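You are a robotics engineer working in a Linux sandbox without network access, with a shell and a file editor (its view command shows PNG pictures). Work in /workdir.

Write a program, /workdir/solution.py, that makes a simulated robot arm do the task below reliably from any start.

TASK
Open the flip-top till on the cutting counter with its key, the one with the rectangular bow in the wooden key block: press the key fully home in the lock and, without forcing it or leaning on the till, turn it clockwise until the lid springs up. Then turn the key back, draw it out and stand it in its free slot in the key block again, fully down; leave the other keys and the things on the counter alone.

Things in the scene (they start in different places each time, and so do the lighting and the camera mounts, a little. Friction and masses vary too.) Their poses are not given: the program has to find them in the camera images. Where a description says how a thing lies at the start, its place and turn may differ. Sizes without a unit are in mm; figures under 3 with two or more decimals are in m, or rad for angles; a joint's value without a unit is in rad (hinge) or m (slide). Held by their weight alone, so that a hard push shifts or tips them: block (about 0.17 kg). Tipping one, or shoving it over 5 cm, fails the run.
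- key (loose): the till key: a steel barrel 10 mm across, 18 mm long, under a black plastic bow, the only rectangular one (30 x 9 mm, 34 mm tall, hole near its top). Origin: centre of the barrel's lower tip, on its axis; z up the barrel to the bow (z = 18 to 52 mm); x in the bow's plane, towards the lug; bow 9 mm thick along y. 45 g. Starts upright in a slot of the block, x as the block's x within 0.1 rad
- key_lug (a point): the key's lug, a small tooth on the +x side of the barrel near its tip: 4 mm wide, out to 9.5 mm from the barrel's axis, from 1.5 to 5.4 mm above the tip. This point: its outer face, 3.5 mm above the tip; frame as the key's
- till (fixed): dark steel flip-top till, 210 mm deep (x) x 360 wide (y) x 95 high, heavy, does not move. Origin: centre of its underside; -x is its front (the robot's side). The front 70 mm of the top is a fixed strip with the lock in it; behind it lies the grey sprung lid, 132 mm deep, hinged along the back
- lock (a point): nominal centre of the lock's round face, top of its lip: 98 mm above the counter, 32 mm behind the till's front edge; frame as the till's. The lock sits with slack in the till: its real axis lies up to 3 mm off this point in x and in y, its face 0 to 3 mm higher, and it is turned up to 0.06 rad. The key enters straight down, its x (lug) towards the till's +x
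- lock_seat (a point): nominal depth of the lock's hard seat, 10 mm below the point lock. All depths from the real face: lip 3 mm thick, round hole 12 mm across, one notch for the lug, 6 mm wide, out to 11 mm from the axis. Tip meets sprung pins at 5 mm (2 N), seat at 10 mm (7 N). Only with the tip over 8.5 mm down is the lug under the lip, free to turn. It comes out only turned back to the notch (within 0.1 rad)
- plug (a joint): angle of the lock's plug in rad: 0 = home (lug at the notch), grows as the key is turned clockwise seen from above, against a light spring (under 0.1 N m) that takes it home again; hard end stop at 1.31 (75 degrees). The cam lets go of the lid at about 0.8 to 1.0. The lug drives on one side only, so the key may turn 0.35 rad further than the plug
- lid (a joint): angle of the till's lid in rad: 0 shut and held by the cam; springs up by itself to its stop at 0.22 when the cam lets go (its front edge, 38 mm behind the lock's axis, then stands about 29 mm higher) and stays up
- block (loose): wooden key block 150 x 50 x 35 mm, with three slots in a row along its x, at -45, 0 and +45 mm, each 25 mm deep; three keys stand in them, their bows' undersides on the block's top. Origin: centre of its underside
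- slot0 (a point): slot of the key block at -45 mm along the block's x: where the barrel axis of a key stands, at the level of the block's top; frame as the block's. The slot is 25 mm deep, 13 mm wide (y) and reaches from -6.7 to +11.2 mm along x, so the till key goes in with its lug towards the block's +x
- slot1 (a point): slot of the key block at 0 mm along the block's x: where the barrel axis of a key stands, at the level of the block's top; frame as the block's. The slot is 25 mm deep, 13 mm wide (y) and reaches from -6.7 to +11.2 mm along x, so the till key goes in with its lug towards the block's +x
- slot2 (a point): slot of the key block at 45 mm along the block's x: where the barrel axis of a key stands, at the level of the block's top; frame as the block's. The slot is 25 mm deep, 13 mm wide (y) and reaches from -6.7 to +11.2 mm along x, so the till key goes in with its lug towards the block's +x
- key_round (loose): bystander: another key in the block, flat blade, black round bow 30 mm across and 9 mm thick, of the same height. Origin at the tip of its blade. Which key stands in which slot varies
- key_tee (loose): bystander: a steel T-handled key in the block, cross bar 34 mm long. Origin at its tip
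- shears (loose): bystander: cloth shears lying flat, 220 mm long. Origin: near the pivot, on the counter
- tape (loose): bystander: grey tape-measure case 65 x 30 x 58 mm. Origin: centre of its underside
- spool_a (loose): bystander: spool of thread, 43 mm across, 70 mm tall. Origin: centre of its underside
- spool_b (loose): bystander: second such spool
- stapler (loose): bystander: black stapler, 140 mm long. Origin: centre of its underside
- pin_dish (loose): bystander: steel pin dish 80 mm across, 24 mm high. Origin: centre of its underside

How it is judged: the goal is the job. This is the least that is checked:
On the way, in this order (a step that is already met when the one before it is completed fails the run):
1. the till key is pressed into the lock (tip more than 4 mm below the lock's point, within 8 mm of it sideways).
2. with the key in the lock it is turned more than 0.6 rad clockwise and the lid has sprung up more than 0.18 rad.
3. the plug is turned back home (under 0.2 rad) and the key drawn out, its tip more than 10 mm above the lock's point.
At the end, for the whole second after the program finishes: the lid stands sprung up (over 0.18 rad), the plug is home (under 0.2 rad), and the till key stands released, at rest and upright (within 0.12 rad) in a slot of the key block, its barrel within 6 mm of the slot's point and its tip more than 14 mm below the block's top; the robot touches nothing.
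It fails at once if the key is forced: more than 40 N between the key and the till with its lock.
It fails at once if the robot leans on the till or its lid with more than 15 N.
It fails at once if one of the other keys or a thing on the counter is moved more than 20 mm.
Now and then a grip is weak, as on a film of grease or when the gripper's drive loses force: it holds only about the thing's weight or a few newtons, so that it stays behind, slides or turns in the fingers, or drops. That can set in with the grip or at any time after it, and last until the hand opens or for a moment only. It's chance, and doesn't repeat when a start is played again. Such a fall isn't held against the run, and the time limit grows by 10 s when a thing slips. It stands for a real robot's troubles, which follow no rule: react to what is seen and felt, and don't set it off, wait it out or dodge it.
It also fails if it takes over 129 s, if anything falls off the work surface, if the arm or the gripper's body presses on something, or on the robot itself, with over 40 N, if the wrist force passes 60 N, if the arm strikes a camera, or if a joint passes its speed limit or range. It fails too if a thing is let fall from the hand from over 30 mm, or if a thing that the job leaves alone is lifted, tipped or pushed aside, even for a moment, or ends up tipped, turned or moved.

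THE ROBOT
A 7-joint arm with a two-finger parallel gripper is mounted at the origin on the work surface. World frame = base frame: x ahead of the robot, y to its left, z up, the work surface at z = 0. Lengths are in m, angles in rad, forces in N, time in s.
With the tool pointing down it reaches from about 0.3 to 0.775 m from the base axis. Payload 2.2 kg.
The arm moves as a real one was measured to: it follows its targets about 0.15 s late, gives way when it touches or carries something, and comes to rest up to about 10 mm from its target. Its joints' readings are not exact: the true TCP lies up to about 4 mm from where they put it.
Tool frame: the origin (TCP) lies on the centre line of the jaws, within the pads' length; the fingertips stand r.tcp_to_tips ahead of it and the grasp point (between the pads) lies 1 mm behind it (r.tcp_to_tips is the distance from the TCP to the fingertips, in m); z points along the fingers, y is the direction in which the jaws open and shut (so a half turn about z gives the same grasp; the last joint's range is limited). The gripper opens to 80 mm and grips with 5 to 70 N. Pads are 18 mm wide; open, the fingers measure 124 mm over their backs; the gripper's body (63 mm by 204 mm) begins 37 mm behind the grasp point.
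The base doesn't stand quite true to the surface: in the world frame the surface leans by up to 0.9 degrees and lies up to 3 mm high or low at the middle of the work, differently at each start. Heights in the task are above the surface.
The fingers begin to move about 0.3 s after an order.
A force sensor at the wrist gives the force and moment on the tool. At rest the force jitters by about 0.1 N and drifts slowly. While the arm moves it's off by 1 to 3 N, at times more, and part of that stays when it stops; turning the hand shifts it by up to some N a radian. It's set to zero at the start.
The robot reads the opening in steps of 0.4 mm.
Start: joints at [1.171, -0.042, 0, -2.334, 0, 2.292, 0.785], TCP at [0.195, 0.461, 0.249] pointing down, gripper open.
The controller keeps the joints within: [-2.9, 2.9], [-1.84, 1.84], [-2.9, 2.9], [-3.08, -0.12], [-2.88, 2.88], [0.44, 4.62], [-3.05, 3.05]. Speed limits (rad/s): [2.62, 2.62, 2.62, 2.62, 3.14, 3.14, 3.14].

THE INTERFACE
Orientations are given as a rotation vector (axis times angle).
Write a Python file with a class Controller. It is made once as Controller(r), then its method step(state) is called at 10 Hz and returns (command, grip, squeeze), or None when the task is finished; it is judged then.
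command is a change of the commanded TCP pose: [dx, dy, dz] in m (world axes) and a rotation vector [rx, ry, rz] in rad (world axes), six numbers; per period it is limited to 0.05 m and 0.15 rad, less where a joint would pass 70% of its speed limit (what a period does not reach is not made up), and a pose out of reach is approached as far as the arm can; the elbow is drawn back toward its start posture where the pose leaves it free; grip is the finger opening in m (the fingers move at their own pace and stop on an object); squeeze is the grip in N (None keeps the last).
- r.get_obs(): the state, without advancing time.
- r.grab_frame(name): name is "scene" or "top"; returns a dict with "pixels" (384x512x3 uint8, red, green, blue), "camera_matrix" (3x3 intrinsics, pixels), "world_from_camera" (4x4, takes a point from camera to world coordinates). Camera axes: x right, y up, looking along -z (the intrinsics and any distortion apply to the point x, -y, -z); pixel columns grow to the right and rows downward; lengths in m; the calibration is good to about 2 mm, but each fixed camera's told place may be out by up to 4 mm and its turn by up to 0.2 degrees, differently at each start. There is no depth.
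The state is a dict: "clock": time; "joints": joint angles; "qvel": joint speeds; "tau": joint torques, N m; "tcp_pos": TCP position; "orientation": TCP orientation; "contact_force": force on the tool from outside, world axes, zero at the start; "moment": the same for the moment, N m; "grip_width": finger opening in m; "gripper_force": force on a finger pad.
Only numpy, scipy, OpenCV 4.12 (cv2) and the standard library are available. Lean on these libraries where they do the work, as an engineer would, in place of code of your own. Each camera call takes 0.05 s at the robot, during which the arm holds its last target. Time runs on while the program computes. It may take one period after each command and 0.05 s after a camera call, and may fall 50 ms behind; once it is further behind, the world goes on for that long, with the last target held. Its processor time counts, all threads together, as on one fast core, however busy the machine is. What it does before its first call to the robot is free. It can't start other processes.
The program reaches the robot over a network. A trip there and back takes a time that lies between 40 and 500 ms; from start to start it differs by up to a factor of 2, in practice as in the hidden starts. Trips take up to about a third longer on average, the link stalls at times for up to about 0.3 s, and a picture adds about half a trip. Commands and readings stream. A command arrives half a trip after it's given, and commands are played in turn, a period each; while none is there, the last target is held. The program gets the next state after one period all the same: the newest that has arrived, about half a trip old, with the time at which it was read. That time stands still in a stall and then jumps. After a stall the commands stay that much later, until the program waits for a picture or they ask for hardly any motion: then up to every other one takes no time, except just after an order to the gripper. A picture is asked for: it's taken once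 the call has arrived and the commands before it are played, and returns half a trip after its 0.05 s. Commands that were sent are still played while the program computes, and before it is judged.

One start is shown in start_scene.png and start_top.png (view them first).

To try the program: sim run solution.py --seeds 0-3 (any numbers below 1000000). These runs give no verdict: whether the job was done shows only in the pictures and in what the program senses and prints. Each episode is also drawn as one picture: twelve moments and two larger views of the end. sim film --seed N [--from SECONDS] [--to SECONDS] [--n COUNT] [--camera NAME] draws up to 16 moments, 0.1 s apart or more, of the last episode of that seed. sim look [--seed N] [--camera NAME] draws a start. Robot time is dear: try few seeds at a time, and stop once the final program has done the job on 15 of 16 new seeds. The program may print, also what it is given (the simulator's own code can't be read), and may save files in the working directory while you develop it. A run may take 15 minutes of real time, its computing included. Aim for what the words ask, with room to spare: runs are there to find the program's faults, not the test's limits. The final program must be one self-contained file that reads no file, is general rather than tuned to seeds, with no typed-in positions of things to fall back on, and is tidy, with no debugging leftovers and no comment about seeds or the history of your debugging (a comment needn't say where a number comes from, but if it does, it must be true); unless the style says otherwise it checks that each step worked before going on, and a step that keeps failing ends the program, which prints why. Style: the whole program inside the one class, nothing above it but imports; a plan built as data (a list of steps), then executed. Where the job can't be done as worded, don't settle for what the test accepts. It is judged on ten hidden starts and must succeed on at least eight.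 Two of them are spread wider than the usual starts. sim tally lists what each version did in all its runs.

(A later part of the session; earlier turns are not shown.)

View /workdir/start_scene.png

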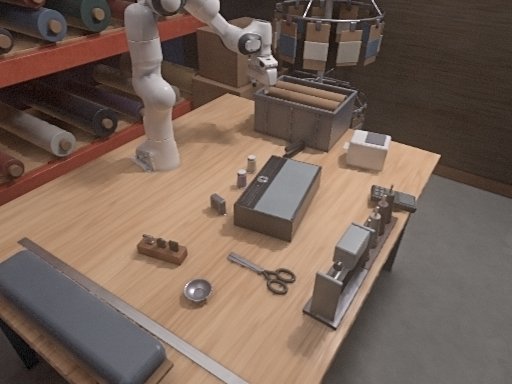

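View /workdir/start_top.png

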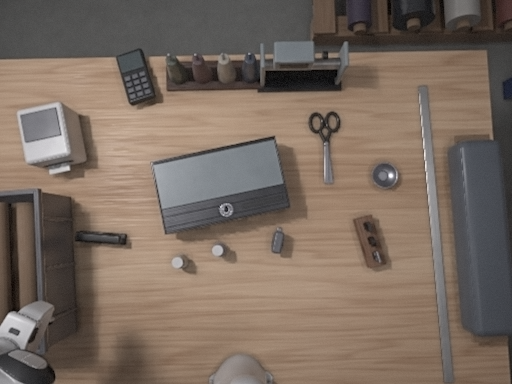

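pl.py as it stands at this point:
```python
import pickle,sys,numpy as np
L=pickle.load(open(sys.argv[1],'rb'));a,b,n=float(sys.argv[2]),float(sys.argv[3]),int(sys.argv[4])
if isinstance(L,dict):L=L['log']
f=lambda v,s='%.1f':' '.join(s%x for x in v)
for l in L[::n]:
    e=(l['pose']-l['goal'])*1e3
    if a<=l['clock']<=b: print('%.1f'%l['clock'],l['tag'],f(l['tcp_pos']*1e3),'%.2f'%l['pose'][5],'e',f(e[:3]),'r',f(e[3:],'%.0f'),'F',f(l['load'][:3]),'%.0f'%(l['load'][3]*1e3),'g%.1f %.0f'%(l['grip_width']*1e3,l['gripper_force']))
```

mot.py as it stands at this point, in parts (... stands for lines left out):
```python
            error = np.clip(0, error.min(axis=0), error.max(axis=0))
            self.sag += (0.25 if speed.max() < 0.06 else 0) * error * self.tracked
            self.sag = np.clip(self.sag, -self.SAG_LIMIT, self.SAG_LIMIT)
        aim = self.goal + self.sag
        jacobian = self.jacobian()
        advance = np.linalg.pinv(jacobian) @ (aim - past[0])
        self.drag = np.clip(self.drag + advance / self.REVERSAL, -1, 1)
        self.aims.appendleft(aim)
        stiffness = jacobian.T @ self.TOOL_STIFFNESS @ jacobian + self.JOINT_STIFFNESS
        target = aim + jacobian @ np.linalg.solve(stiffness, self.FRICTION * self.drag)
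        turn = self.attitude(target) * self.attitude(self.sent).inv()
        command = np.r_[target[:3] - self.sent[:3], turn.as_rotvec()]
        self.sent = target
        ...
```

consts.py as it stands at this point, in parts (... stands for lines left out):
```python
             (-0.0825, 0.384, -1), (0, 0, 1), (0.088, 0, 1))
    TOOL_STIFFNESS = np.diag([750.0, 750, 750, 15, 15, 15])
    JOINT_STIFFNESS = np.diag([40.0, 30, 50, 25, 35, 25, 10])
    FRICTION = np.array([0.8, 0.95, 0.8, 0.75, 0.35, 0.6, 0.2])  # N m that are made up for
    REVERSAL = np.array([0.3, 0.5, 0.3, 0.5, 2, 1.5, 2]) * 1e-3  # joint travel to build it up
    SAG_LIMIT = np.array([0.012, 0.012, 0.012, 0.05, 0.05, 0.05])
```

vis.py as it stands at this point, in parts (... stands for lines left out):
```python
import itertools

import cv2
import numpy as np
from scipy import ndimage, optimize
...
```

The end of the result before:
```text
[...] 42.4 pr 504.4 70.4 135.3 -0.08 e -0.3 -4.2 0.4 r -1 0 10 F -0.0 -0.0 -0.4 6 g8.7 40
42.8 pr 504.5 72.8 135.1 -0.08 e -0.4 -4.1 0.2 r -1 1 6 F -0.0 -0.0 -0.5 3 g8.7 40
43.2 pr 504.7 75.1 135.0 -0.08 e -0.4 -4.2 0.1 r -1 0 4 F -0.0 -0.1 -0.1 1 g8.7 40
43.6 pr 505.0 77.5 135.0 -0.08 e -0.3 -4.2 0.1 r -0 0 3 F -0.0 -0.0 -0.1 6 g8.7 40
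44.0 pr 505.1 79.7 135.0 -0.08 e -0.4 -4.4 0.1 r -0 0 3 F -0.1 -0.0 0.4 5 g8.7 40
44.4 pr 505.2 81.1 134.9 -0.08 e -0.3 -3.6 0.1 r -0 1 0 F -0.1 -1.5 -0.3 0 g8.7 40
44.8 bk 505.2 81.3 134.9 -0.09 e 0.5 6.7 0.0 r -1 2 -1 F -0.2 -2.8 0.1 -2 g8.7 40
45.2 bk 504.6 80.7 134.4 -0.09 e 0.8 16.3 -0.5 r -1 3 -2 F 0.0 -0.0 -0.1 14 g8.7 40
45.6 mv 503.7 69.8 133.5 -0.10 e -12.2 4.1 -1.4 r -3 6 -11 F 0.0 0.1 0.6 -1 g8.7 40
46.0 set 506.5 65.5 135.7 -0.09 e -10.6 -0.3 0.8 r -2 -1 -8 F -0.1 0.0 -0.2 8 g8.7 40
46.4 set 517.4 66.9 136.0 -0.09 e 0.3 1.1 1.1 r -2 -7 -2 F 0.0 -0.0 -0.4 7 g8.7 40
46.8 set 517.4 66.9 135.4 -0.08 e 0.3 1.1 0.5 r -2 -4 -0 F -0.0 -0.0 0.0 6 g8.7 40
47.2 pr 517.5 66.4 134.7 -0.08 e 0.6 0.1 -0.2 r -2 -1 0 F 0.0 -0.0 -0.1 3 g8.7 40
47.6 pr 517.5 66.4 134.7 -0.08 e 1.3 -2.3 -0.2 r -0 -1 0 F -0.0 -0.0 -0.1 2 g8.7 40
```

```bash
cd /workdir; python3 - <<'E'
s=open('mot.py').read()
a=s.index("    def servo"); b=s.index("        aim = self.goal + self.sag")
s=s[:a]+'''    def correct(self):
        """Compares the late readings with the aims that caused them, and trims the aim.

        Along an axis with a force in self.push the goal gives way until that force is
        felt; along the other tracked axes the arm's sag is learnt.
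        """
        past = np.array(self.aims)
        recent = past[:round(self.lag) + 3]
        speed = np.linalg.norm(np.diff(recent[:, :3], axis=0), axis=1) / self.PERIOD
        if speed.min() > 0.05:
            seen = np.argmin(np.linalg.norm(past[:, :3] - self.sag[:3] - self.pose[:3], axis=1))
            self.lag += 0.2 * (np.clip(seen, 2, 14) - self.lag)
        if speed.max() > 0.06:
            return
        pushing = np.isfinite(self.push)
        # What an uncertain lag could explain is not counted as an error.
        error = recent[-4:] - self.pose - self.sag
        error = np.clip(0, error.min(axis=0), error.max(axis=0))
        error[:3] *= self.tracked & ~pushing
        self.sag = np.clip(self.sag + 0.18 * error, -self.SAG_LIMIT, self.SAG_LIMIT)
        excess = np.nan_to_num(self.load(2)[:3] - self.push)
        excess -= np.clip(excess, -0.4, 0.4)
        pending = np.sum(list(self.concessions)[:round(self.lag)], axis=0)
        self.concessions[0] = 0.2 * (excess / self.CONTACT_STIFFNESS - pending) * pushing
        self.goal[:3] += self.concessions[0]

    def servo(self):
        """The command that takes the hand to self.goal in spite of sag and joint friction."""
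        self.concessions.appendleft(np.zeros(3))
        if self.fresh:
            self.correct()
'''+s[b:]
s=s.replace("(aim - past[0])","(aim - self.aims[0])")
s=s.replace('''        target = aim + jacobian @ np.linalg.solve(stiffness, self.FRICTION * self.drag)
''','''        friction = self.FRICTION * self.drag
        # While the elbow drifts back to its posture, the joints that carry it do not stick.
        friction[[0, 2]] /= 1 + (self.state["joints"][2] / 0.02) ** 2
        target = aim + jacobian @ np.linalg.solve(stiffness, friction)
''')
a=s.index("    def touch")
s=s[:a]+'''    def tick(self):
        """Lets a period pass, and more while the link is stalled."""
        yield
        while not self.fresh:
            yield

    def touch(self, direction, distance, speed, force):
        """Creeps along a direction; returns the position at which it met something, or None."""
        steps = max(1, round(distance / speed / self.PERIOD))
        for i in range(steps + round(self.lag) + 3):
            load = self.load(2)[:3]
            rubbing = 0.6 * max(load[2], 0) * (1 - abs(direction[2]))
            if -load @ direction > force + rubbing:
                return self.upright_position()
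            if i < steps:
                self.goal[:3] += direction * distance / steps
            yield from self.tick()
        return None

    def upright_position(self):
        """Where an exactly upright hand would be with the key's tip where it is now."""
        reach = self.BARREL + self.GRASP_HEIGHT
        return self.pose[:3] + reach * (self.attitude(self.pose).apply(self.UP) + self.UP)

    def comply(self, sideways=False, press=None):
        """Chooses whether the hand gives way sideways, and with what force it presses down."""
        side = 0.0 if sideways else np.nan
        self.push = np.array([side, side, np.nan if press is None else press])

    def look(self, camera):
        frame = self.robot.grab_frame(camera)
        return dict(frame, pixels=np.float32(frame["pixels"]))
'''
open('mot.py','w').write(s)
s=open('consts.py').read()
s=s.replace("[0.8, 0.95, 0.8, 0.75, 0.35, 0.6, 0.2]","[0.55, 0.95, 0.55, 0.75, 0.3, 0.6, 0.17]")
s+="    CONTACT_STIFFNESS = np.array([900.0, 900, 1100])\n"
s='''    BARREL = 0.018  # length of the key below its bow
    GRASP_HEIGHT = 0.015  # of the TCP above the bow's underside
    # From the lock's axis to the key's when the barrel, or the lug, touches the lip's outside.
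    BARREL_AT_LIP = 0.0161
    LUG_AT_LIP = 0.0206
    OPEN = 0.032
    SQUEEZE = 40.0
    PRESS = 12.0
'''+s
open('consts.py','w').write(s)
s=open('vis.py').read()
s=s.replace("import itertools\n","import itertools\nfrom collections import deque\n")
open('vis.py','w').write(s)
E
cat > plan.py <<'E'

    class Fault(Exception):
        """A step did not work."""

    def __init__(self, r):
        self.robot = r
        # Each step, with the steps that prepare another try if it fails.
        self.plan = [
            (self.survey_till, []),
            (self.survey_keys, []),
            (self.take_key, [self.let_go, self.stand_clear, self.survey_keys]),
            (self.feel_for_lock, [self.stand_key_in_slot, self.let_go, self.take_key]),
            (self.enter_lock, [self.feel_for_lock]),
            (self.press_home, [self.regrip_in_lock]),
            (self.turn_until_open, [self.turn_back, self.regrip_in_lock, self.press_home]),
            (self.turn_back, []),
            (self.draw_out, [self.regrip_in_lock]),
            (self.stand_key_in_slot, []),
            (self.let_go, []),
            (self.stand_clear, []),
            (self.inspect, []),
        ]
        self.state = None
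        self.loads = deque(maxlen=10)
        self.zero = np.zeros(4)
        self.sense(r.get_obs())
        self.goal = self.pose.copy()
        self.sent = self.pose.copy()
        self.aims = deque([self.pose.copy()] * 20, maxlen=20)
        self.concessions = deque([np.zeros(3)] * 20, maxlen=20)
        self.lag = 6.0  # periods from a command to the reading that shows it; learnt on the way
        self.sag = np.zeros(6)
        self.drag = np.zeros(7)
        self.tracked = np.ones(3, bool)
        self.comply()
        self.grip = self.OPEN
        self.work = self.execute()

    def step(self, state):
        self.sense(state)
        try:
            next(self.work)
        except StopIteration:
            return None
        return self.servo(), self.grip, self.SQUEEZE

    def execute(self):
        remedies = dict(self.plan)
        failures = dict.fromkeys(remedies, 0)
        queue = [action for action, _ in self.plan]
        while queue:
            action = queue.pop(0)
            try:
                yield from action()
            except self.Fault as fault:
                print(f"{self.state['clock']:.1f} s, {action.__name__}: {fault}")
                failures[action] = failures.get(action, 0) + 1
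                if failures[action] == 3:
                    print("Giving up: this step keeps failing.")
                    return
                queue = remedies.get(action, []) + [action] + queue
        print("The till is open and its key is back in the block.")

    # ------------------------------------------------------------------ steps

    def survey_till(self):
        yield
        frame = self.look("top")
        found = self.find_till(frame)
        if found is None:
            raise self.Fault("the till is not to be seen")
        self.till, self.till_yaw = found
        self.lock = self.find_lock(frame, self.till, self.till_yaw)
        if self.lock is None:
            raise self.Fault("the lock is not to be seen")

    def survey_keys(self):
        top, scene = self.look("top"), self.look("scene")
        above = self.fit_block(top, self.find_block(top), [0])
        guess, _ = min(above.values(), key=lambda fit: fit[1])
        aslant = self.fit_block(scene, guess, np.arange(-3, 4) * 0.005)
        self.order = min(above, key=lambda order: above[order][1] * aslant[order][1])
        x, y, self.block_yaw = 0.65 * above[self.order][0] + 0.35 * aslant[self.order][0]
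        offset = self.SLOTS[self.order.index("rect")]
        self.slot = [x, y, self.BLOCK_SIZE[2]] + offset * self.turned(self.block_yaw)[:, 0]
        yield

    def take_key(self):
        if np.linalg.norm(self.goal[:2] - self.slot[:2]) > 0.03:
            yield from self.swing(np.r_[self.slot[:2], 0.2], self.block_yaw, 0.36)
        yield from self.glide(self.slot + 0.055 * self.UP, self.block_yaw, 0.1)
        yield from self.settle(0.003)
        self.tare()
        yield from self.glide(self.slot + 0.026 * self.UP, speed=0.03)
        contact = yield from self.touch(-self.UP, 0.035, 0.008, 1.8)
        if contact is None or contact[2] - self.robot.tcp_to_tips > self.slot[2] + 0.018:
            raise self.Fault("the fingertips did not find the top of the block")
        self.slot[2] = contact[2] - self.robot.tcp_to_tips
        self.goal[2] = contact[2]
        yield from self.glide(self.slot + self.GRASP_HEIGHT * self.UP)
        yield from self.settle(0.0015, 1.0)
        yield from self.close_on_bow()
        self.rest = self.upright_position()
        yield from self.glide(self.goal[:3] + 0.035 * self.UP, speed=0.025)
        yield from self.catch_up()
        self.check_grip()

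    def close_on_bow(self):
        """Closes slowly and centres the hand on the bow when the first finger meets it."""
        self.grip = 0.026
        self.tare()
        across = self.turned(self.goal[5])[:, 1]
        for _ in self.wait(6.0):
            gap = self.state["grip_width"] - self.BOW_SIZE[1]
            force = self.load(2)[:3] @ across
            if gap < 0.002:
                break
            if abs(force) > 0.3:
                self.goal[:3] += np.sign(force) * across * gap / 2
                yield from self.wait(0.5)
                break
            self.grip = max(self.grip - 0.0006, 0.0)
            yield from self.tick()
        self.grip = 0.0
        yield from self.catch_up(0.3)
        self.check_grip()

    def check_grip(self):
        if abs(self.state["grip_width"] - self.BOW_SIZE[1]) > 0.002:
            raise self.Fault("the bow is not flat between the fingers")

    def feel_for_lock(self):
        """Finds the lock's axis by touching its raised lip with the key, from two sides."""
        ahead, left, _ = self.turned(self.till_yaw).T
        above = self.lock - 0.029 * left + (self.BARREL + self.GRASP_HEIGHT + 0.012) * self.UP
        if np.linalg.norm(self.goal[:2] - above[:2]) > 0.08:
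            yield from self.glide(np.r_[self.goal[:2], 0.16], speed=0.09)
            yield from self.swing(above + 0.01 * self.UP, self.till_yaw, 0.22)
        else:
            yield from self.glide(np.r_[self.goal[:2], above[2]])
        yield from self.glide(above, self.till_yaw)
        yield from self.settle(0.003, 1.0)
        self.check_grip()
        self.tare()
        contact = yield from self.touch(-self.UP, 0.03, 0.007, 2.0)
        if contact is None:
            raise self.Fault("the key did not meet the till's top")
        yield from self.catch_up()
        self.level = self.pose[2]
        if contact[2] - self.level > 0.0015:
            raise self.Fault("the key slides in the fingers")
        self.goal[2] = self.level + 0.0005
        axis = np.r_[self.lock[:2], self.goal[2]]
        yield from self.catch_up()
        side = yield from self.touch_lip(left)
        force = self.load(5)
        self.key_offset = np.clip(force[3] / (force[:3] @ left), -0.008, 0.008)
        axis += left * ((side - axis) @ left + self.BARREL_AT_LIP)
        yield from self.glide(axis - 0.024 * left)
        yield from self.glide(axis - 0.022 * left - 0.033 * ahead)
        yield from self.glide(axis - 0.033 * ahead)
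        front = yield from self.touch_lip(ahead)
        axis += ahead * ((front - axis) @ ahead + self.LUG_AT_LIP)
        yield from self.glide(axis - 0.024 * ahead)
        if abs((side - axis) @ ahead) > 0.006:
            yield from self.glide(axis - 0.024 * left - 0.026 * ahead)
            yield from self.glide(axis - 0.024 * left)
            side = yield from self.touch_lip(left)
            yield from self.glide(axis - 0.024 * left)
        miss = np.clip((side - axis) @ ahead, -0.01, 0.01)
        axis += left * ((side - axis) @ left + np.sqrt(self.BARREL_AT_LIP ** 2 - miss ** 2))
        self.keyhole = axis[:2]

    def touch_lip(self, direction):
        if (yield from self.touch(direction, 0.028, 0.006, 1.2)) is None:
            raise self.Fault("the key did not meet the lock's lip")
        self.tracked[:] = False
        yield from self.wait(0.2)
        contact = self.upright_position()
        yield from self.wait(0.3)
        self.tracked[:] = True
        self.goal[:2] = contact[:2]
        return contact

    def wriggle(self, depth, radius, force):
        """Slides the key's tip along a spiral until the hand sinks below a height."""
        centre, yaw = self.goal[:2].copy(), self.goal[5]
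        self.comply(press=force)
        angle = 0.0
        reach = 0.0006
        while reach < radius and self.pose[2] > depth:
            angle += min(0.0004 / reach, 0.3)
            reach = 0.0006 + 0.0012 * angle / (2 * np.pi)
            self.goal[:2] = centre + reach * np.array([np.cos(angle), np.sin(angle)])
            self.goal[5] = yaw + 0.06 * np.sin(1.6 * angle)
            yield from self.tick()
            self.check_grip()
        self.comply()
        sunk = self.pose[2] <= depth
        self.goal[:2] = self.upright_position()[:2] if sunk else centre
        self.goal[5] = self.pose[5] if sunk else yaw
        return sunk

    def enter_lock(self):
        yield from self.glide(np.r_[self.goal[:2], self.level + 0.012], speed=0.03)
        yield from self.glide(np.r_[self.keyhole, self.level + 0.012], self.till_yaw, 0.03)
        yield from self.glide(np.r_[self.keyhole, self.level + 0.009], speed=0.01)
        yield from self.settle(0.0005)
        self.tare()
        yield from self.touch(-self.UP, 0.014, 0.004, 3.0)
        inside = self.level + 0.0007
        if self.pose[2] > inside and not (yield from self.wriggle(inside, 0.004, 5.0)):
            raise self.Fault("the key did not find the keyhole")
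        self.home_yaw = self.goal[5]

    def press_home(self):
        self.comply(sideways=True, press=self.PRESS)
        heights = deque(maxlen=5)
        for _ in self.wait(7.0):
            yield from self.tick()
            heights.append(self.pose[2])
            if self.pose[2] < self.level - 0.0095:
                raise self.Fault("the key slides in the fingers")
            firm = self.load(4)[2] > self.PRESS - 2 and np.ptp(heights) < 0.0003
            if firm and len(heights) == 5 and self.pose[2] < self.level - 0.003:
                self.seat = self.upright_position()
                self.keyhole = self.seat[:2]
                return
        raise self.Fault("the key does not reach the seat")

    def twist(self, angle, speed):
        """Turns the key about its own axis to an angle clockwise from home."""
        start, end = self.goal[5], self.home_yaw - angle
        for share in self.ramp(abs(end - start) / speed):
            yaw = start + share * (end - start)
            self.goal[:3] -= (self.turned(yaw) - self.turned(self.goal[5]))[:, 0] * self.key_offset
            self.goal[5] = yaw
            yield from self.tick()

    def turn_until_open(self):
        self.look("scene")
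        for angle in (0.9, 1.05, 1.2):
            for _ in itertools.chain(self.twist(angle, 0.3), self.catch_up()):
                if self.load()[3] > 0.22:
                    raise self.Fault("the key will not turn")
                if self.pose[2] < self.seat[2] - 0.003:
                    raise self.Fault("the key slides in the fingers")
                self.check_grip()
                yield
            self.look("scene")

    def turn_back(self):
        yield from self.twist(0.0, 0.4)
        yield from self.catch_up()

    def regrip_in_lock(self):
        raise self.Fault("todo")
        yield

    def draw_out(self):
        self.comply(sideways=True)
        self.tracked[2] = False
        yield from self.glide(np.r_[self.goal[:2], self.pose[2]], speed=0.015)
        snag = yield from self.touch(self.UP, 0.016, 0.008, 4.0)
        self.comply()
        self.tracked[2] = True
        if snag is not None:
            raise self.Fault("the lug is caught under the lip")
        yield from self.glide(np.r_[self.goal[:2], self.level + 0.045], speed=0.04)
        yield from self.catch_up()
        self.check_grip()

    def stand_key_in_slot(self):
        yield from self.glide(np.r_[self.goal[:2], max(self.goal[2], 0.17)], speed=0.06)
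        yield from self.swing(np.r_[self.rest[:2], 0.155], self.block_yaw, 0.22)
        yield from self.glide(self.rest + 0.04 * self.UP, speed=0.07)
        yield from self.settle(0.002)
        self.tare()
        yield from self.glide(self.rest + 0.023 * self.UP, speed=0.015)
        yield from self.settle(0.0007)
        yield from self.touch(-self.UP, 0.032, 0.006, 2.0)
        inside = self.rest[2] + 0.013
        if self.pose[2] > inside:
            if not (yield from self.wriggle(inside, 0.005, 2.5)):
                raise self.Fault("the key did not find its slot")
            yield from self.touch(-self.UP, 0.025, 0.006, 3.0)
        self.goal[2] = self.pose[2]

    def let_go(self):
        self.grip = self.OPEN
        yield from self.catch_up(0.5)
        yield from self.glide(self.goal[:3] + 0.04 * self.UP)

    def stand_clear(self):
        yield from self.glide(np.r_[self.goal[:2], 0.2], speed=0.12)
        yield from self.swing(np.array([.33,.25,.27]), self.goal[5], 0.35)

    def inspect(self):
        yield
        self.look("top"), self.look("scene")
E
cat > dev_tail.py <<'E'

_C=Controller
class Controller(_C):
    def __init__(s,r):
        s.log=[];s.frames=[];s.marks=[];_C.__init__(s,r)
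    def look(s,c):
        f=_C.look(s,c);s.frames.append((c,s.state['clock'],s.name(),dict(f,pixels=f['pixels'].astype('u1'))));return f
    def name(s):
        try: return s.work.gi_frame.f_locals['action'].__name__
        except Exception: return 'end'
    def save(s):
        import pickle
        s.id='%04d'%(abs(s.frames[0][3]['world_from_camera'][0,3])*1e7%1e4)
        pickle.dump(dict(log=s.log,frames=s.frames,v={k:v for k,v in vars(s).items() if isinstance(v,(np.ndarray,float,tuple))}),open('/workdir/logs/r%s.pkl'%s.id,'wb'))
    def step(s,st):
        try: o=_C.step(s,st)
        except Exception:
            s.save();raise
        n=s.name()
        if not s.marks or s.marks[-1][0]!=n:s.marks.append((n,round(st['clock'])))
        s.log.append(dict(clock=st['clock'],tcp_pos=st['tcp_pos'],joints=st['joints'],grip_width=st['grip_width'],gripper_force=st['gripper_force'],tag=n[:7],goal=s.goal.copy(),pose=s.pose,load=s.load()))
        if len(s.log)==5: s.save();print('id',s.id)
        if len(s.log)%60==0: s.save()
        if o is None:
            s.save();print(' '.join('%s@%d'%m for m in s.marks))
            try: print('lag %.1f'%s.lag,s.order,'hole-cam',((s.keyhole-s.lock[:2])*1e3).round(1),'off %.1f seat %.1f level %.1f'%(s.key_offset*1e3,(s.seat[2]-s.level)*1e3,s.level*1e3))
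            except Exception: pass
        return o
E
cat > mk.sh <<'E'
cat consts.py plan.py > /tmp/mid.py; echo >> /tmp/mid.py
(sed -e '/#VIS/r /tmp/mid.py' -e '/#VIS/d' vis.py; cat mot.py) > solution.py; cat solution.py dev_tail.py > dev.py
E
sh mk.sh; sim run dev.py --seeds 0
```

```text
seed 0: ran (94.22 s, 0.82 s of it while the program computed)
  peaks (forces smoothed over 0.04 s; joint_speed as a share of its limit): {'wrist_N': 15.38, 'joint_speed': 0.27}
  printed:
    id 7651
    The till is open and its key is back in the block.
    survey_till@0 survey_keys@0 take_key@2 feel_for_lock@21 enter_lock@39 press_home@47 turn_until_open@49 turn_back@57 draw_out@61 stand_key_in_slot@66 let_go@86 stand_clear@88 inspect@92 end@92
    lag 5.6 ('tee', 'round', 'rect') hole-cam [-1.  -1.7] off 1.3 seat -4.4 level 133.0
seed 0 drawn, picture: /workdir/pics/film_19_0.png
1 run
```

View /workdir/pics/film_19_0.png

```bash
cd /workdir; python3 pl.py logs/r7651.pkl 25 88 4; cat > fv.py <<'E'
import pickle,sys,numpy as np,cv2
from vis import Controller as C
o=[]
for i in sys.argv[1:]:
  d=pickle.load(open('logs/r%s.pkl'%i,'rb'));r=[]
  for c,t,n,f in d['frames']:
    if n.startswith('turn') and c=='scene':
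        u=C.project(f,d['v']['till']).astype(int);r.append(cv2.resize(f['pixels'][u[1]-60:u[1]+60,u[0]-65:u[0]+55],None,fx=4,fy=4,interpolation=cv2.INTER_CUBIC))
  o.append(np.hstack((r+[r[0]*0]*4)[:4]))
cv2.imwrite('pics/f.png',np.vstack(o)[...,::-1])
E
python3 fv.py 7651
```

View /workdir/pics/f.png

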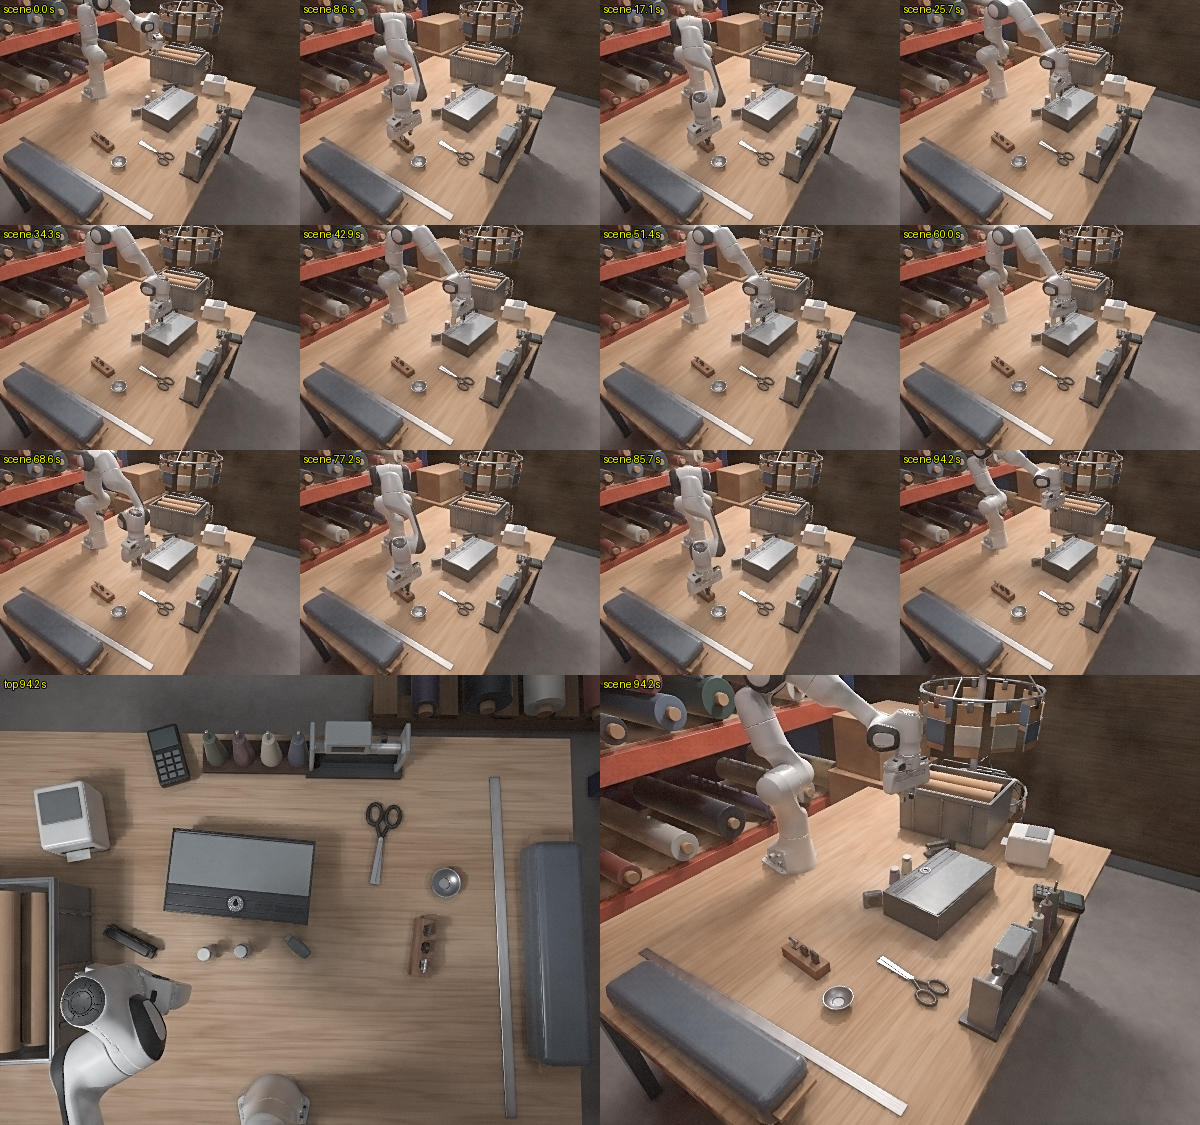

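```text
25.3 feel_fo 499.0 69.3 144.2 -0.07 e -5.6 -0.9 -0.3 r 3 14 9 F 0.1 0.0 -0.5 6 g8.7 40
25.7 feel_fo 502.3 69.4 145.6 -0.08 e -2.2 -0.8 1.8 r 0 7 8 F 0.0 0.0 0.1 -1 g8.7 40
26.1 feel_fo 503.8 69.4 145.4 -0.08 e -0.7 -0.7 3.6 r -3 6 7 F -0.0 0.0 0.0 10 g8.7 40
26.5 feel_fo 504.3 69.6 144.5 -0.08 e -0.2 -0.6 5.6 r -5 4 6 F -0.0 0.1 0.6 -5 g8.7 40
26.9 feel_fo 503.8 69.4 142.0 -0.08 e -0.8 -0.8 5.9 r -6 -1 6 F -0.1 0.1 -0.1 -2 g8.7 40
27.3 feel_fo 504.0 69.1 138.9 -0.08 e -0.5 -1.1 5.5 r -7 -2 5 F -0.1 0.0 -0.1 2 g8.7 40
27.7 feel_fo 503.7 69.3 136.1 -0.08 e -0.9 -0.9 5.5 r -4 0 -1 F -0.0 0.0 0.0 1 g8.7 40
28.1 feel_fo 504.5 69.9 133.3 -0.09 e -0.1 -0.3 5.5 r 0 4 -8 F -0.0 0.0 0.2 -3 g8.7 40
28.4 feel_fo 504.9 70.0 133.2 -0.09 e 0.4 -0.1 6.8 r 1 3 -10 F -0.6 -0.2 3.1 -2 g8.7 40
28.9 feel_fo 506.0 70.5 133.0 -0.09 e 1.5 0.4 6.6 r 1 -5 -8 F -1.7 -0.4 8.1 -4 g8.7 40
29.3 feel_fo 506.2 70.6 133.0 -0.09 e 1.7 0.5 -0.5 r -0 -8 -8 F -2.2 -0.5 9.9 -8 g8.7 40
29.7 feel_fo 506.3 70.7 132.9 -0.09 e 1.7 0.5 -0.6 r -1 -8 -6 F -2.2 -0.3 11.3 -15 g8.7 40
30.1 feel_fo 506.4 70.6 133.1 -0.09 e 1.7 -1.9 -0.4 r -1 -9 -4 F -0.8 0.3 4.3 1 g8.7 40
30.5 feel_fo 506.5 70.7 133.2 -0.09 e 1.6 -4.2 -0.3 r -1 -9 -4 F -0.4 -0.3 2.1 -2 g8.7 40
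30.9 feel_fo 506.3 72.6 133.2 -0.09 e 1.1 -4.6 -0.3 r 0 -9 -3 F -0.0 -0.3 1.8 -6 g8.7 40
31.3 feel_fo 505.8 75.0 133.2 -0.09 e 0.5 -4.7 -0.3 r 2 -7 -2 F 0.0 -0.2 1.1 -10 g8.7 40
31.7 feel_fo 506.4 77.2 133.2 -0.08 e 0.8 -4.8 -0.3 r 2 -4 1 F -0.1 -0.5 2.9 -4 g8.7 40
32.1 feel_fo 506.5 79.8 133.2 -0.08 e 0.8 -4.0 -0.3 r 1 -2 6 F -0.0 -0.5 2.5 -11 g8.7 40
32.5 feel_fo 506.5 81.2 133.2 -0.07 e 0.6 -5.0 -0.3 r 0 -1 9 F 0.1 -1.6 2.4 -9 g8.7 40
32.9 feel_fo 506.5 81.4 133.2 -0.07 e 0.5 -6.6 -0.2 r -1 -1 9 F 0.3 -3.3 2.5 -4 g8.7 40
33.3 feel_fo 506.5 81.7 133.2 -0.08 e 0.4 -6.3 -0.3 r -2 1 5 F 0.4 -5.2 2.5 -4 g8.7 40
33.7 feel_fo 506.5 81.7 133.2 -0.08 e 6.4 7.3 -0.2 r -2 1 2 F 0.3 -5.5 2.5 -2 g8.7 40
34.1 feel_fo 505.7 79.2 133.1 -0.09 e 28.8 1.4 -0.3 r 0 2 -7 F 0.4 0.9 4.4 5 g8.7 40
34.4 feel_fo 501.0 76.5 133.1 -0.09 e 28.3 -9.6 -0.4 r 0 2 -10 F 1.2 0.1 4.8 -8 g8.7 40
34.9 feel_fo 473.2 79.1 133.1 -0.08 e -1.4 -21.3 -0.4 r -1 4 4 F 0.6 -0.1 3.5 -7 g8.7 40
35.3 feel_fo 472.6 95.6 133.3 -0.08 e -4.3 -4.5 -0.2 r 1 2 6 F -0.1 -0.2 2.6 -1 g8.7 40
35.7 feel_fo 474.6 102.4 133.3 -0.08 e -4.7 2.5 -0.1 r 2 1 6 F -0.5 -0.1 2.2 -1 g8.7 40
36.1 feel_fo 477.0 102.4 133.4 -0.08 e -4.7 2.7 -0.1 r 2 0 5 F -0.5 0.2 2.4 -8 g8.7 40
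36.5 feel_fo 479.5 101.2 133.4 -0.08 e -4.6 1.7 -0.1 r 1 -0 1 F -0.5 0.2 2.1 3 g8.7 40
36.9 feel_fo 481.7 100.4 133.4 -0.08 e -4.7 1.1 -0.1 r 1 0 -1 F -0.5 0.1 2.2 1 g8.7 40
37.3 feel_fo 483.9 100.1 133.4 -0.09 e -4.9 0.9 -0.1 r 1 0 -3 F -0.5 0.0 2.1 -0 g8.7 40
37.7 feel_fo 485.2 99.9 133.4 -0.09 e -6.0 0.9 -0.1 r -0 3 -3 F -1.7 0.3 2.7 -2 g8.7 40
38.1 feel_fo 485.6 99.8 133.5 -0.09 e -7.4 1.1 -0.0 r -1 8 -4 F -3.3 0.6 3.3 0 g8.7 40
38.5 feel_fo 485.9 99.8 133.5 -0.09 e -7.1 1.0 0.0 r -2 11 -4 F -5.3 0.9 4.2 -6 g8.7 40
38.9 enter_l 485.9 99.8 133.4 -0.09 e 3.9 0.1 -5.8 r -2 12 -4 F -5.0 1.1 5.5 -1 g8.7 40
39.3 enter_l 484.8 99.8 133.3 -0.09 e -0.7 0.4 -11.7 r 0 1 -3 F 0.8 0.2 4.0 -5 g8.7 40
39.7 enter_l 485.3 99.8 138.9 -0.09 e -17.0 1.9 -6.1 r 2 -7 -3 F -0.1 -0.0 0.8 -6 g8.7 40
40.1 enter_l 491.8 98.3 144.0 -0.09 e -14.0 0.7 1.3 r 1 -9 -9 F -0.2 -0.0 0.1 -8 g8.7 40
40.5 enter_l 504.9 97.5 142.9 -0.09 e -1.0 -0.1 1.0 r -1 -5 -9 F -0.0 0.0 0.5 1 g8.7 40
40.9 enter_l 504.8 97.4 140.2 -0.09 e -1.1 -0.2 -1.8 r -2 1 -5 F -0.1 0.0 0.4 1 g8.7 40
41.3 enter_l 505.2 97.5 140.4 -0.09 e -0.6 -0.1 -1.6 r -2 1 -2 F -0.1 0.0 0.6 5 g8.7 40
41.7 enter_l 506.2 97.7 141.1 -0.08 e 0.3 0.1 -0.9 r -1 -1 -1 F -0.1 0.1 0.2 -1 g8.7 40
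42.1 enter_l 506.6 97.8 141.5 -0.08 e 0.8 0.3 -0.5 r -0 -2 -1 F -0.1 -0.0 0.3 -0 g8.7 40
42.5 enter_l 506.6 97.9 141.4 -0.08 e 0.8 0.3 -0.5 r 0 -2 -1 F -0.1 0.0 -0.0 -4 g8.7 40
42.9 enter_l 506.3 97.8 141.2 -0.08 e 0.4 0.2 -0.8 r 0 -1 -0 F -0.1 0.0 0.2 1 g8.7 40
43.3 enter_l 506.2 97.8 141.1 -0.08 e 0.4 0.2 -0.8 r 0 -1 -0 F -0.0 0.0 -0.1 -3 g8.7 40
43.7 enter_l 506.2 97.8 141.1 -0.08 e 0.4 0.2 0.4 r 0 -1 -0 F -0.0 -0.0 0.3 8 g8.7 40
44.1 enter_l 505.8 97.7 140.8 -0.08 e -0.1 0.1 1.6 r 0 0 -0 F 0.0 -0.0 0.4 7 g8.7 40
44.5 enter_l 503.9 97.4 139.3 -0.08 e -2.0 -0.2 1.7 r -1 4 0 F 0.0 -0.0 -0.1 7 g8.7 40
44.9 enter_l 503.8 97.3 139.2 -0.08 e -2.1 -0.3 3.3 r -1 4 0 F 0.0 -0.0 0.3 3 g8.7 40
45.3 enter_l 504.0 97.2 138.8 -0.08 e -1.9 -0.4 4.4 r -1 5 -0 F -0.2 -0.0 0.8 2 g8.7 40
45.7 enter_l 504.2 97.2 138.7 -0.08 e -1.7 -0.4 5.9 r -1 5 -0 F -0.7 -0.1 2.7 -1 g8.7 40
46.1 enter_l 504.2 97.2 138.5 -0.08 e -2.1 -0.9 6.6 r -1 5 -60 F -1.1 -0.2 4.3 -2 g8.7 40
46.5 enter_l 504.6 97.3 138.2 -0.07 e -0.8 -1.1 6.3 r -1 5 27 F 0.5 -0.1 0.7 1 g8.7 40
46.9 press_h 505.9 97.6 132.9 -0.04 e 0.9 0.3 5.4 r -0 3 -0 F -1.0 -1.5 3.0 -5 g8.7 40
47.3 press_h 506.1 97.6 132.7 -0.07 e 1.2 0.4 7.7 r 0 -1 -37 F 0.1 -0.0 3.1 -3 g8.7 40
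47.7 press_h 505.8 97.3 131.6 -0.04 e 0.9 0.2 9.5 r 1 -6 -1 F 0.3 -0.3 4.3 -7 g8.7 40
48.1 press_h 505.9 97.4 130.0 -0.04 e 0.9 0.2 10.0 r 1 -4 -1 F -0.5 -0.6 5.8 -10 g8.7 40
48.5 press_h 505.9 97.4 128.8 -0.04 e 1.0 0.3 10.3 r 1 -2 -0 F -0.5 -0.7 7.3 -17 g8.7 40
48.9 press_h 505.9 97.4 128.7 -0.04 e 1.6 0.5 11.0 r 1 -2 -0 F -1.4 -0.9 9.3 -15 g8.7 40
49.3 turn_un 505.9 97.3 128.6 -0.04 e 2.0 0.6 11.4 r 1 -2 3 F -1.4 -0.6 10.7 -13 g8.7 40
50.2 turn_un 505.9 97.3 128.5 -0.04 e 2.9 0.6 10.6 r 1 -3 60 F -2.2 -0.7 13.4 -16 g8.7 40
50.6 turn_un 505.8 97.3 128.5 -0.05 e 3.3 0.5 10.6 r 1 -3 174 F -0.9 0.0 11.4 7 g8.7 40
51.0 turn_un 505.9 97.3 128.6 -0.12 e 3.1 0.2 10.9 r 2 -3 272 F 0.0 0.7 10.8 10 g8.7 40
51.4 turn_un 506.1 98.0 128.6 -0.23 e 3.2 0.2 11.8 r 4 -3 346 F -0.5 1.3 9.5 35 g8.7 40
51.8 turn_un 506.4 98.6 128.6 -0.43 e 3.6 0.4 12.2 r 4 -3 325 F -0.6 0.9 10.5 43 g8.7 40
52.2 turn_un 506.8 99.0 128.6 -0.61 e 3.8 0.5 12.5 r 3 -4 262 F -0.2 0.7 11.1 41 g8.7 40
52.6 turn_un 507.3 99.2 128.6 -0.77 e 4.2 0.7 12.4 r 3 -4 163 F -0.5 0.5 11.8 35 g8.7 40
53.0 turn_un 507.6 99.4 128.6 -0.88 e 4.7 0.8 12.5 r 3 -4 59 F -0.7 0.4 12.0 34 g8.7 40
53.4 turn_un 507.8 99.4 128.6 -0.92 e 5.0 0.8 12.4 r 3 -5 18 F -0.8 0.5 11.4 40 g8.7 40
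54.4 turn_un 507.8 99.4 128.6 -0.93 e 5.0 0.7 12.4 r 3 -4 147 F -0.6 0.4 11.7 42 g8.7 40
54.8 turn_un 508.0 99.5 128.6 -0.99 e 5.3 0.7 12.5 r 3 -3 92 F -0.4 0.6 11.3 40 g8.7 40
55.2 turn_un 508.3 99.5 128.6 -1.07 e 5.6 0.7 12.6 r 3 -3 13 F -0.3 0.4 11.1 37 g8.7 40
56.1 turn_un 508.4 99.5 128.6 -1.07 e 5.4 0.7 12.6 r 2 -2 148 F -0.3 0.2 11.5 36 g8.7 40
56.5 turn_un 508.5 99.6 128.6 -1.13 e 5.6 0.7 12.7 r 2 -2 108 F -0.1 0.0 11.6 44 g8.7 40
56.9 turn_un 508.9 99.6 128.6 -1.23 e 5.9 0.8 12.7 r 2 -1 10 F 0.0 -0.7 11.7 40 g8.7 40
57.8 turn_ba 508.9 99.6 128.6 -1.23 e 6.0 1.1 12.7 r 2 -1 -46 F 0.1 -0.8 12.0 47 g8.7 40
58.2 turn_ba 508.9 99.7 128.6 -1.23 e 6.2 1.4 12.7 r 2 -1 -192 F 0.2 -1.1 11.9 30 g8.7 40
58.6 turn_ba 508.7 99.6 128.5 -1.14 e 6.8 2.1 11.5 r -2 -0 -314 F -2.1 -1.7 15.5 -42 g8.7 40
59.0 turn_ba 508.2 99.1 128.5 -0.97 e 6.7 2.2 11.3 r -1 1 -400 F -0.6 -1.1 13.3 -39 g8.7 40
59.4 turn_ba 507.4 98.6 128.5 -0.75 e 6.1 2.1 11.2 r -0 2 -414 F 0.1 -0.7 12.1 -31 g8.7 40
59.8 turn_ba 506.9 97.8 128.5 -0.50 e 5.5 1.6 11.2 r 1 2 -348 F 0.2 -0.6 12.1 -28 g8.7 40
60.2 turn_ba 506.4 97.1 128.5 -0.29 e 5.1 1.1 11.2 r -1 2 -238 F 0.4 -0.6 12.3 -19 g8.7 40
60.6 turn_ba 506.2 96.6 128.5 -0.13 e 4.9 0.8 11.2 r -2 1 -93 F 0.3 -0.7 11.7 -16 g8.7 40
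61.0 turn_ba 506.2 96.5 128.5 -0.06 e 4.9 0.9 11.2 r -2 -0 -27 F 0.4 -1.1 12.1 -17 g8.7 40
61.4 draw_ou 506.2 96.5 128.5 -0.05 e 4.9 1.1 6.8 r -2 -0 -18 F 0.4 -1.2 12.0 -26 g8.7 40
61.8 draw_ou 506.2 96.4 128.6 -0.05 e 4.9 1.0 0.1 r -2 -1 -13 F 0.5 -0.7 10.2 -18 g8.7 40
62.2 draw_ou 506.4 96.3 130.5 -0.04 e 5.0 0.8 -1.2 r -2 -2 -3 F -0.2 0.2 5.3 -4 g8.7 40
62.6 draw_ou 506.5 96.2 132.2 -0.04 e 5.2 0.6 -2.7 r -3 2 -0 F -0.3 0.9 3.5 1 g8.7 40
63.0 draw_ou 506.6 96.2 133.5 -0.04 e 5.3 0.3 -4.6 r -4 5 1 F -0.0 1.0 2.2 0 g8.7 40
63.4 draw_ou 506.2 96.1 134.4 -0.04 e 4.9 0.0 -6.9 r -3 5 1 F -0.1 0.7 0.3 0 g8.7 40
63.8 draw_ou 505.9 96.0 138.0 -0.04 e 4.6 -0.1 -6.5 r -2 1 1 F -0.1 0.5 -0.2 -2 g8.7 40
64.2 draw_ou 506.0 95.2 141.3 -0.04 e 4.7 -0.9 -3.2 r -3 0 -0 F -0.0 0.0 0.4 7 g8.7 40
64.6 draw_ou 505.9 95.3 143.0 -0.04 e 4.6 -0.9 -1.5 r -2 1 -0 F 0.0 0.0 0.1 1 g8.7 40
65.0 draw_ou 505.5 95.3 142.7 -0.04 e 4.2 -0.9 -12.1 r -1 2 0 F 0.0 -0.0 0.4 4 g8.7 40
65.4 draw_ou 505.4 95.5 144.1 -0.04 e 4.1 -0.6 -32.6 r -1 0 1 F 0.0 0.0 -0.7 -5 g8.7 40
65.8 draw_ou 504.7 95.7 168.0 -0.04 e 3.4 -0.5 -10.0 r -3 -1 0 F -0.0 -0.0 1.0 3 g8.7 40
66.2 draw_ou 504.2 95.5 176.8 -0.04 e 2.9 -0.6 -1.2 r -4 3 -0 F 0.0 0.0 0.4 2 g8.7 40
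66.6 stand_k 504.1 95.5 177.1 -0.04 e 0.7 4.9 -0.6 r -4 4 1 F 0.0 -0.0 0.3 -4 g8.7 40
67.0 stand_k 499.7 95.3 177.2 -0.04 e -17.8 48.6 1.7 r -2 7 14 F 0.0 0.2 0.0 -3 g8.7 40
67.4 stand_k 506.1 72.8 178.6 -0.04 e -26.9 109.4 7.1 r -3 2 29 F -0.1 0.3 0.4 4 g8.7 40
67.8 stand_k 522.6 4.8 175.2 -0.07 e -10.4 150.1 8.8 r -4 1 35 F 0.1 0.2 0.9 -0 g8.7 40
68.2 stand_k 525.2 -84.4 174.6 -0.09 e 14.9 171.0 13.1 r -2 -5 37 F 0.0 0.0 0.7 -2 g8.7 40
68.6 stand_k 512.8 -201.8 169.7 -0.12 e 37.3 139.5 12.2 r -6 -12 29 F 0.0 -0.0 0.3 3 g8.7 40
69.0 stand_k 482.2 -303.0 164.6 -0.15 e 32.4 84.1 9.3 r -14 -17 16 F -0.1 -0.1 0.1 3 g8.7 40
69.4 stand_k 451.1 -368.9 159.6 -0.16 e 4.9 23.9 12.0 r -21 -15 2 F -0.2 -0.0 0.4 -2 g8.7 40
69.8 stand_k 443.8 -392.1 155.6 -0.17 e -2.4 0.8 47.9 r -18 -6 -3 F 0.1 -0.2 0.5 9 g8.7 40
70.2 stand_k 440.2 -387.0 131.6 -0.17 e -5.9 5.9 39.8 r 7 15 -2 F 0.0 -0.0 2.1 -7 g8.7 40
70.6 stand_k 439.4 -386.5 93.7 -0.17 e -6.7 6.4 1.9 r 7 17 -1 F 0.1 -0.1 -0.8 -4 g8.7 40
71.0 stand_k 440.7 -386.8 92.6 -0.17 e -5.4 6.1 0.7 r 10 9 -3 F 0.1 -0.1 -0.1 -1 g8.7 40
71.4 stand_k 445.2 -389.9 95.0 -0.17 e -0.9 3.0 3.1 r 9 -2 -4 F 0.1 -0.2 0.6 0 g8.7 40
71.8 stand_k 447.1 -389.6 93.6 -0.16 e 1.0 3.3 1.7 r 9 -2 3 F 0.0 -0.1 0.0 4 g8.7 40
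72.2 stand_k 446.6 -389.7 92.7 -0.15 e 0.5 3.2 0.9 r 5 4 11 F 0.1 -0.1 0.4 -3 g8.7 40
72.7 stand_k 446.4 -390.1 92.2 -0.16 e 0.3 2.8 0.3 r 1 2 8 F 0.0 -0.0 0.6 -2 g8.7 40
73.0 stand_k 446.5 -390.2 91.8 -0.16 e 0.4 2.7 -0.0 r 2 -2 2 F -0.0 -0.0 0.0 -1 g8.7 40
73.4 stand_k 446.5 -390.2 91.7 -0.16 e 0.4 2.6 1.2 r 3 -3 1 F -0.0 -0.0 0.0 -1 g8.7 40
73.8 stand_k 446.5 -390.2 91.7 -0.16 e 0.4 2.6 9.5 r -1 1 2 F 0.0 0.0 0.1 -2 g8.7 40
74.2 stand_k 445.2 -389.2 87.5 -0.16 e -0.9 3.7 12.3 r 3 6 2 F -0.0 0.0 -0.1 3 g8.7 40
74.6 stand_k 444.8 -389.4 79.4 -0.16 e -1.3 3.5 4.5 r 6 5 0 F 0.1 -0.0 0.7 -3 g8.7 40
75.0 stand_k 445.9 -389.7 75.4 -0.16 e -0.2 3.1 0.6 r 4 -1 -0 F 0.1 -0.1 -0.1 4 g8.7 40
75.4 stand_k 446.3 -389.9 75.3 -0.17 e 0.2 2.9 0.5 r 0 -2 -1 F -0.0 -0.0 -0.1 4 g8.7 40
75.8 stand_k 446.2 -390.0 75.2 -0.17 e 0.1 2.9 0.4 r -2 -1 -1 F 0.0 0.0 0.0 1 g8.7 40
76.2 stand_k 446.3 -389.8 75.2 -0.16 e 0.2 3.1 0.4 r -3 0 1 F 0.0 0.1 -0.1 4 g8.7 40
76.6 stand_k 447.2 -390.7 75.4 -0.17 e 1.1 2.1 0.6 r -2 -3 -1 F -0.0 0.0 0.4 -1 g8.7 40
77.0 stand_k 447.3 -391.0 75.1 -0.17 e 1.2 1.9 0.3 r -1 -4 -1 F -0.0 -0.0 -0.2 3 g8.7 40
77.4 stand_k 447.2 -391.2 75.1 -0.17 e 1.0 1.7 0.3 r -2 -3 -1 F -0.0 0.0 -0.0 4 g8.7 40
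77.8 stand_k 447.1 -391.3 75.1 -0.16 e 0.9 1.6 2.7 r -3 -2 2 F -0.0 0.0 0.1 3 g8.7 40
78.2 stand_k 446.2 -391.3 73.6 -0.16 e 0.1 1.6 3.6 r -2 0 2 F 0.0 0.0 -0.2 1 g8.7 40
78.6 stand_k 445.1 -390.7 70.9 -0.16 e -1.0 2.2 3.3 r 2 3 1 F 0.1 -0.0 0.4 1 g8.7 40
78.9 stand_k 444.8 -390.4 69.8 -0.16 e -1.3 2.4 4.0 r 4 4 1 F -0.1 0.1 1.0 4 g8.7 40
79.4 stand_k 444.8 -390.4 69.6 -0.16 e -1.9 2.1 4.4 r 4 3 -48 F -0.7 -0.0 3.4 -8 g8.7 40
79.8 stand_k 444.8 -390.4 69.5 -0.16 e -1.1 1.5 3.7 r 4 3 -15 F -1.2 0.3 4.9 2 g8.7 40
80.2 stand_k 446.4 -390.2 69.5 -0.13 e 1.4 2.5 2.8 r -7 2 96 F -1.6 0.7 6.2 13 g8.7 40
80.6 stand_k 446.5 -390.3 69.5 -0.17 e 1.0 3.8 1.3 r -8 0 -35 F -1.1 0.9 6.3 6 g8.7 40
81.0 stand_k 446.1 -391.4 69.8 -0.21 e -0.9 2.8 1.8 r -9 -1 -92 F 0.1 0.1 0.2 -9 g8.7 40
81.4 stand_k 446.5 -392.6 70.2 -0.13 e -1.4 0.3 3.1 r -8 -4 64 F -0.1 0.1 0.3 12 g8.7 40
81.8 stand_k 448.0 -393.5 67.0 -0.13 e 0.5 -2.1 0.6 r -6 -3 90 F 0.0 0.1 -0.0 8 g8.7 40
82.2 stand_k 447.9 -393.4 66.8 -0.20 e 1.8 -2.6 1.4 r -4 -2 -39 F 0.0 -0.0 0.0 2 g8.7 40
82.6 stand_k 446.0 -391.4 64.8 -0.21 e 0.1 0.0 0.5 r -1 3 0 F 0.1 -0.5 -0.1 -3 g8.7 40
83.0 stand_k 445.3 -389.8 63.7 -0.15 e -0.6 1.6 1.7 r 2 4 56 F 0.2 -0.4 0.4 5 g8.7 40
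83.4 stand_k 445.3 -389.9 63.5 -0.19 e -0.6 1.5 3.9 r 2 4 19 F 0.1 -0.1 0.1 -2 g8.7 40
83.8 stand_k 445.0 -389.5 62.2 -0.19 e -0.9 1.9 5.1 r 5 4 13 F 0.7 -0.3 0.1 2 g8.7 40
84.2 stand_k 445.0 -389.5 59.5 -0.21 e -0.9 1.9 4.7 r 6 5 2 F 0.6 -0.1 0.1 2 g8.7 40
84.6 stand_k 445.0 -389.6 57.0 -0.21 e -0.9 1.9 4.5 r 5 4 -3 F 0.2 -0.1 0.4 1 g8.7 40
85.0 stand_k 445.0 -389.6 54.2 -0.21 e -0.9 1.9 4.2 r 3 3 -4 F 0.2 -0.1 0.2 3 g8.7 40
85.4 stand_k 445.0 -389.5 52.0 -0.21 e -0.9 1.9 4.4 r 3 2 -4 F 0.1 -0.0 -0.1 3 g8.7 40
85.8 stand_k 445.3 -389.8 51.7 -0.21 e -0.6 1.6 6.5 r 1 0 -4 F -0.4 0.3 2.4 -1 g8.7 40
86.1 let_go 445.4 -389.9 51.7 -0.21 e -0.5 1.5 -0.0 r 1 -0 -4 F -0.9 0.4 4.2 -4 g8.7 40
86.6 let_go 445.5 -389.9 51.6 -0.21 e -0.4 1.5 -0.1 r 1 -1 -4 F -1.6 0.8 7.1 -4 g8.7 40
87.0 let_go 446.0 -389.5 51.7 -0.21 e 0.2 1.9 0.0 r 1 -1 -3 F 0.1 -0.1 0.5 -4 g21.9 0
87.4 let_go 446.1 -389.5 51.7 -0.21 e 0.2 1.9 -13.8 r 1 -1 -3 F -0.0 -0.0 0.4 4 g32.1 0
87.8 let_go 446.2 -389.6 52.1 -0.21 e 0.3 1.8 -35.8 r 0 -2 -3 F -0.1 0.0 -0.2 0 g32.1 0
```

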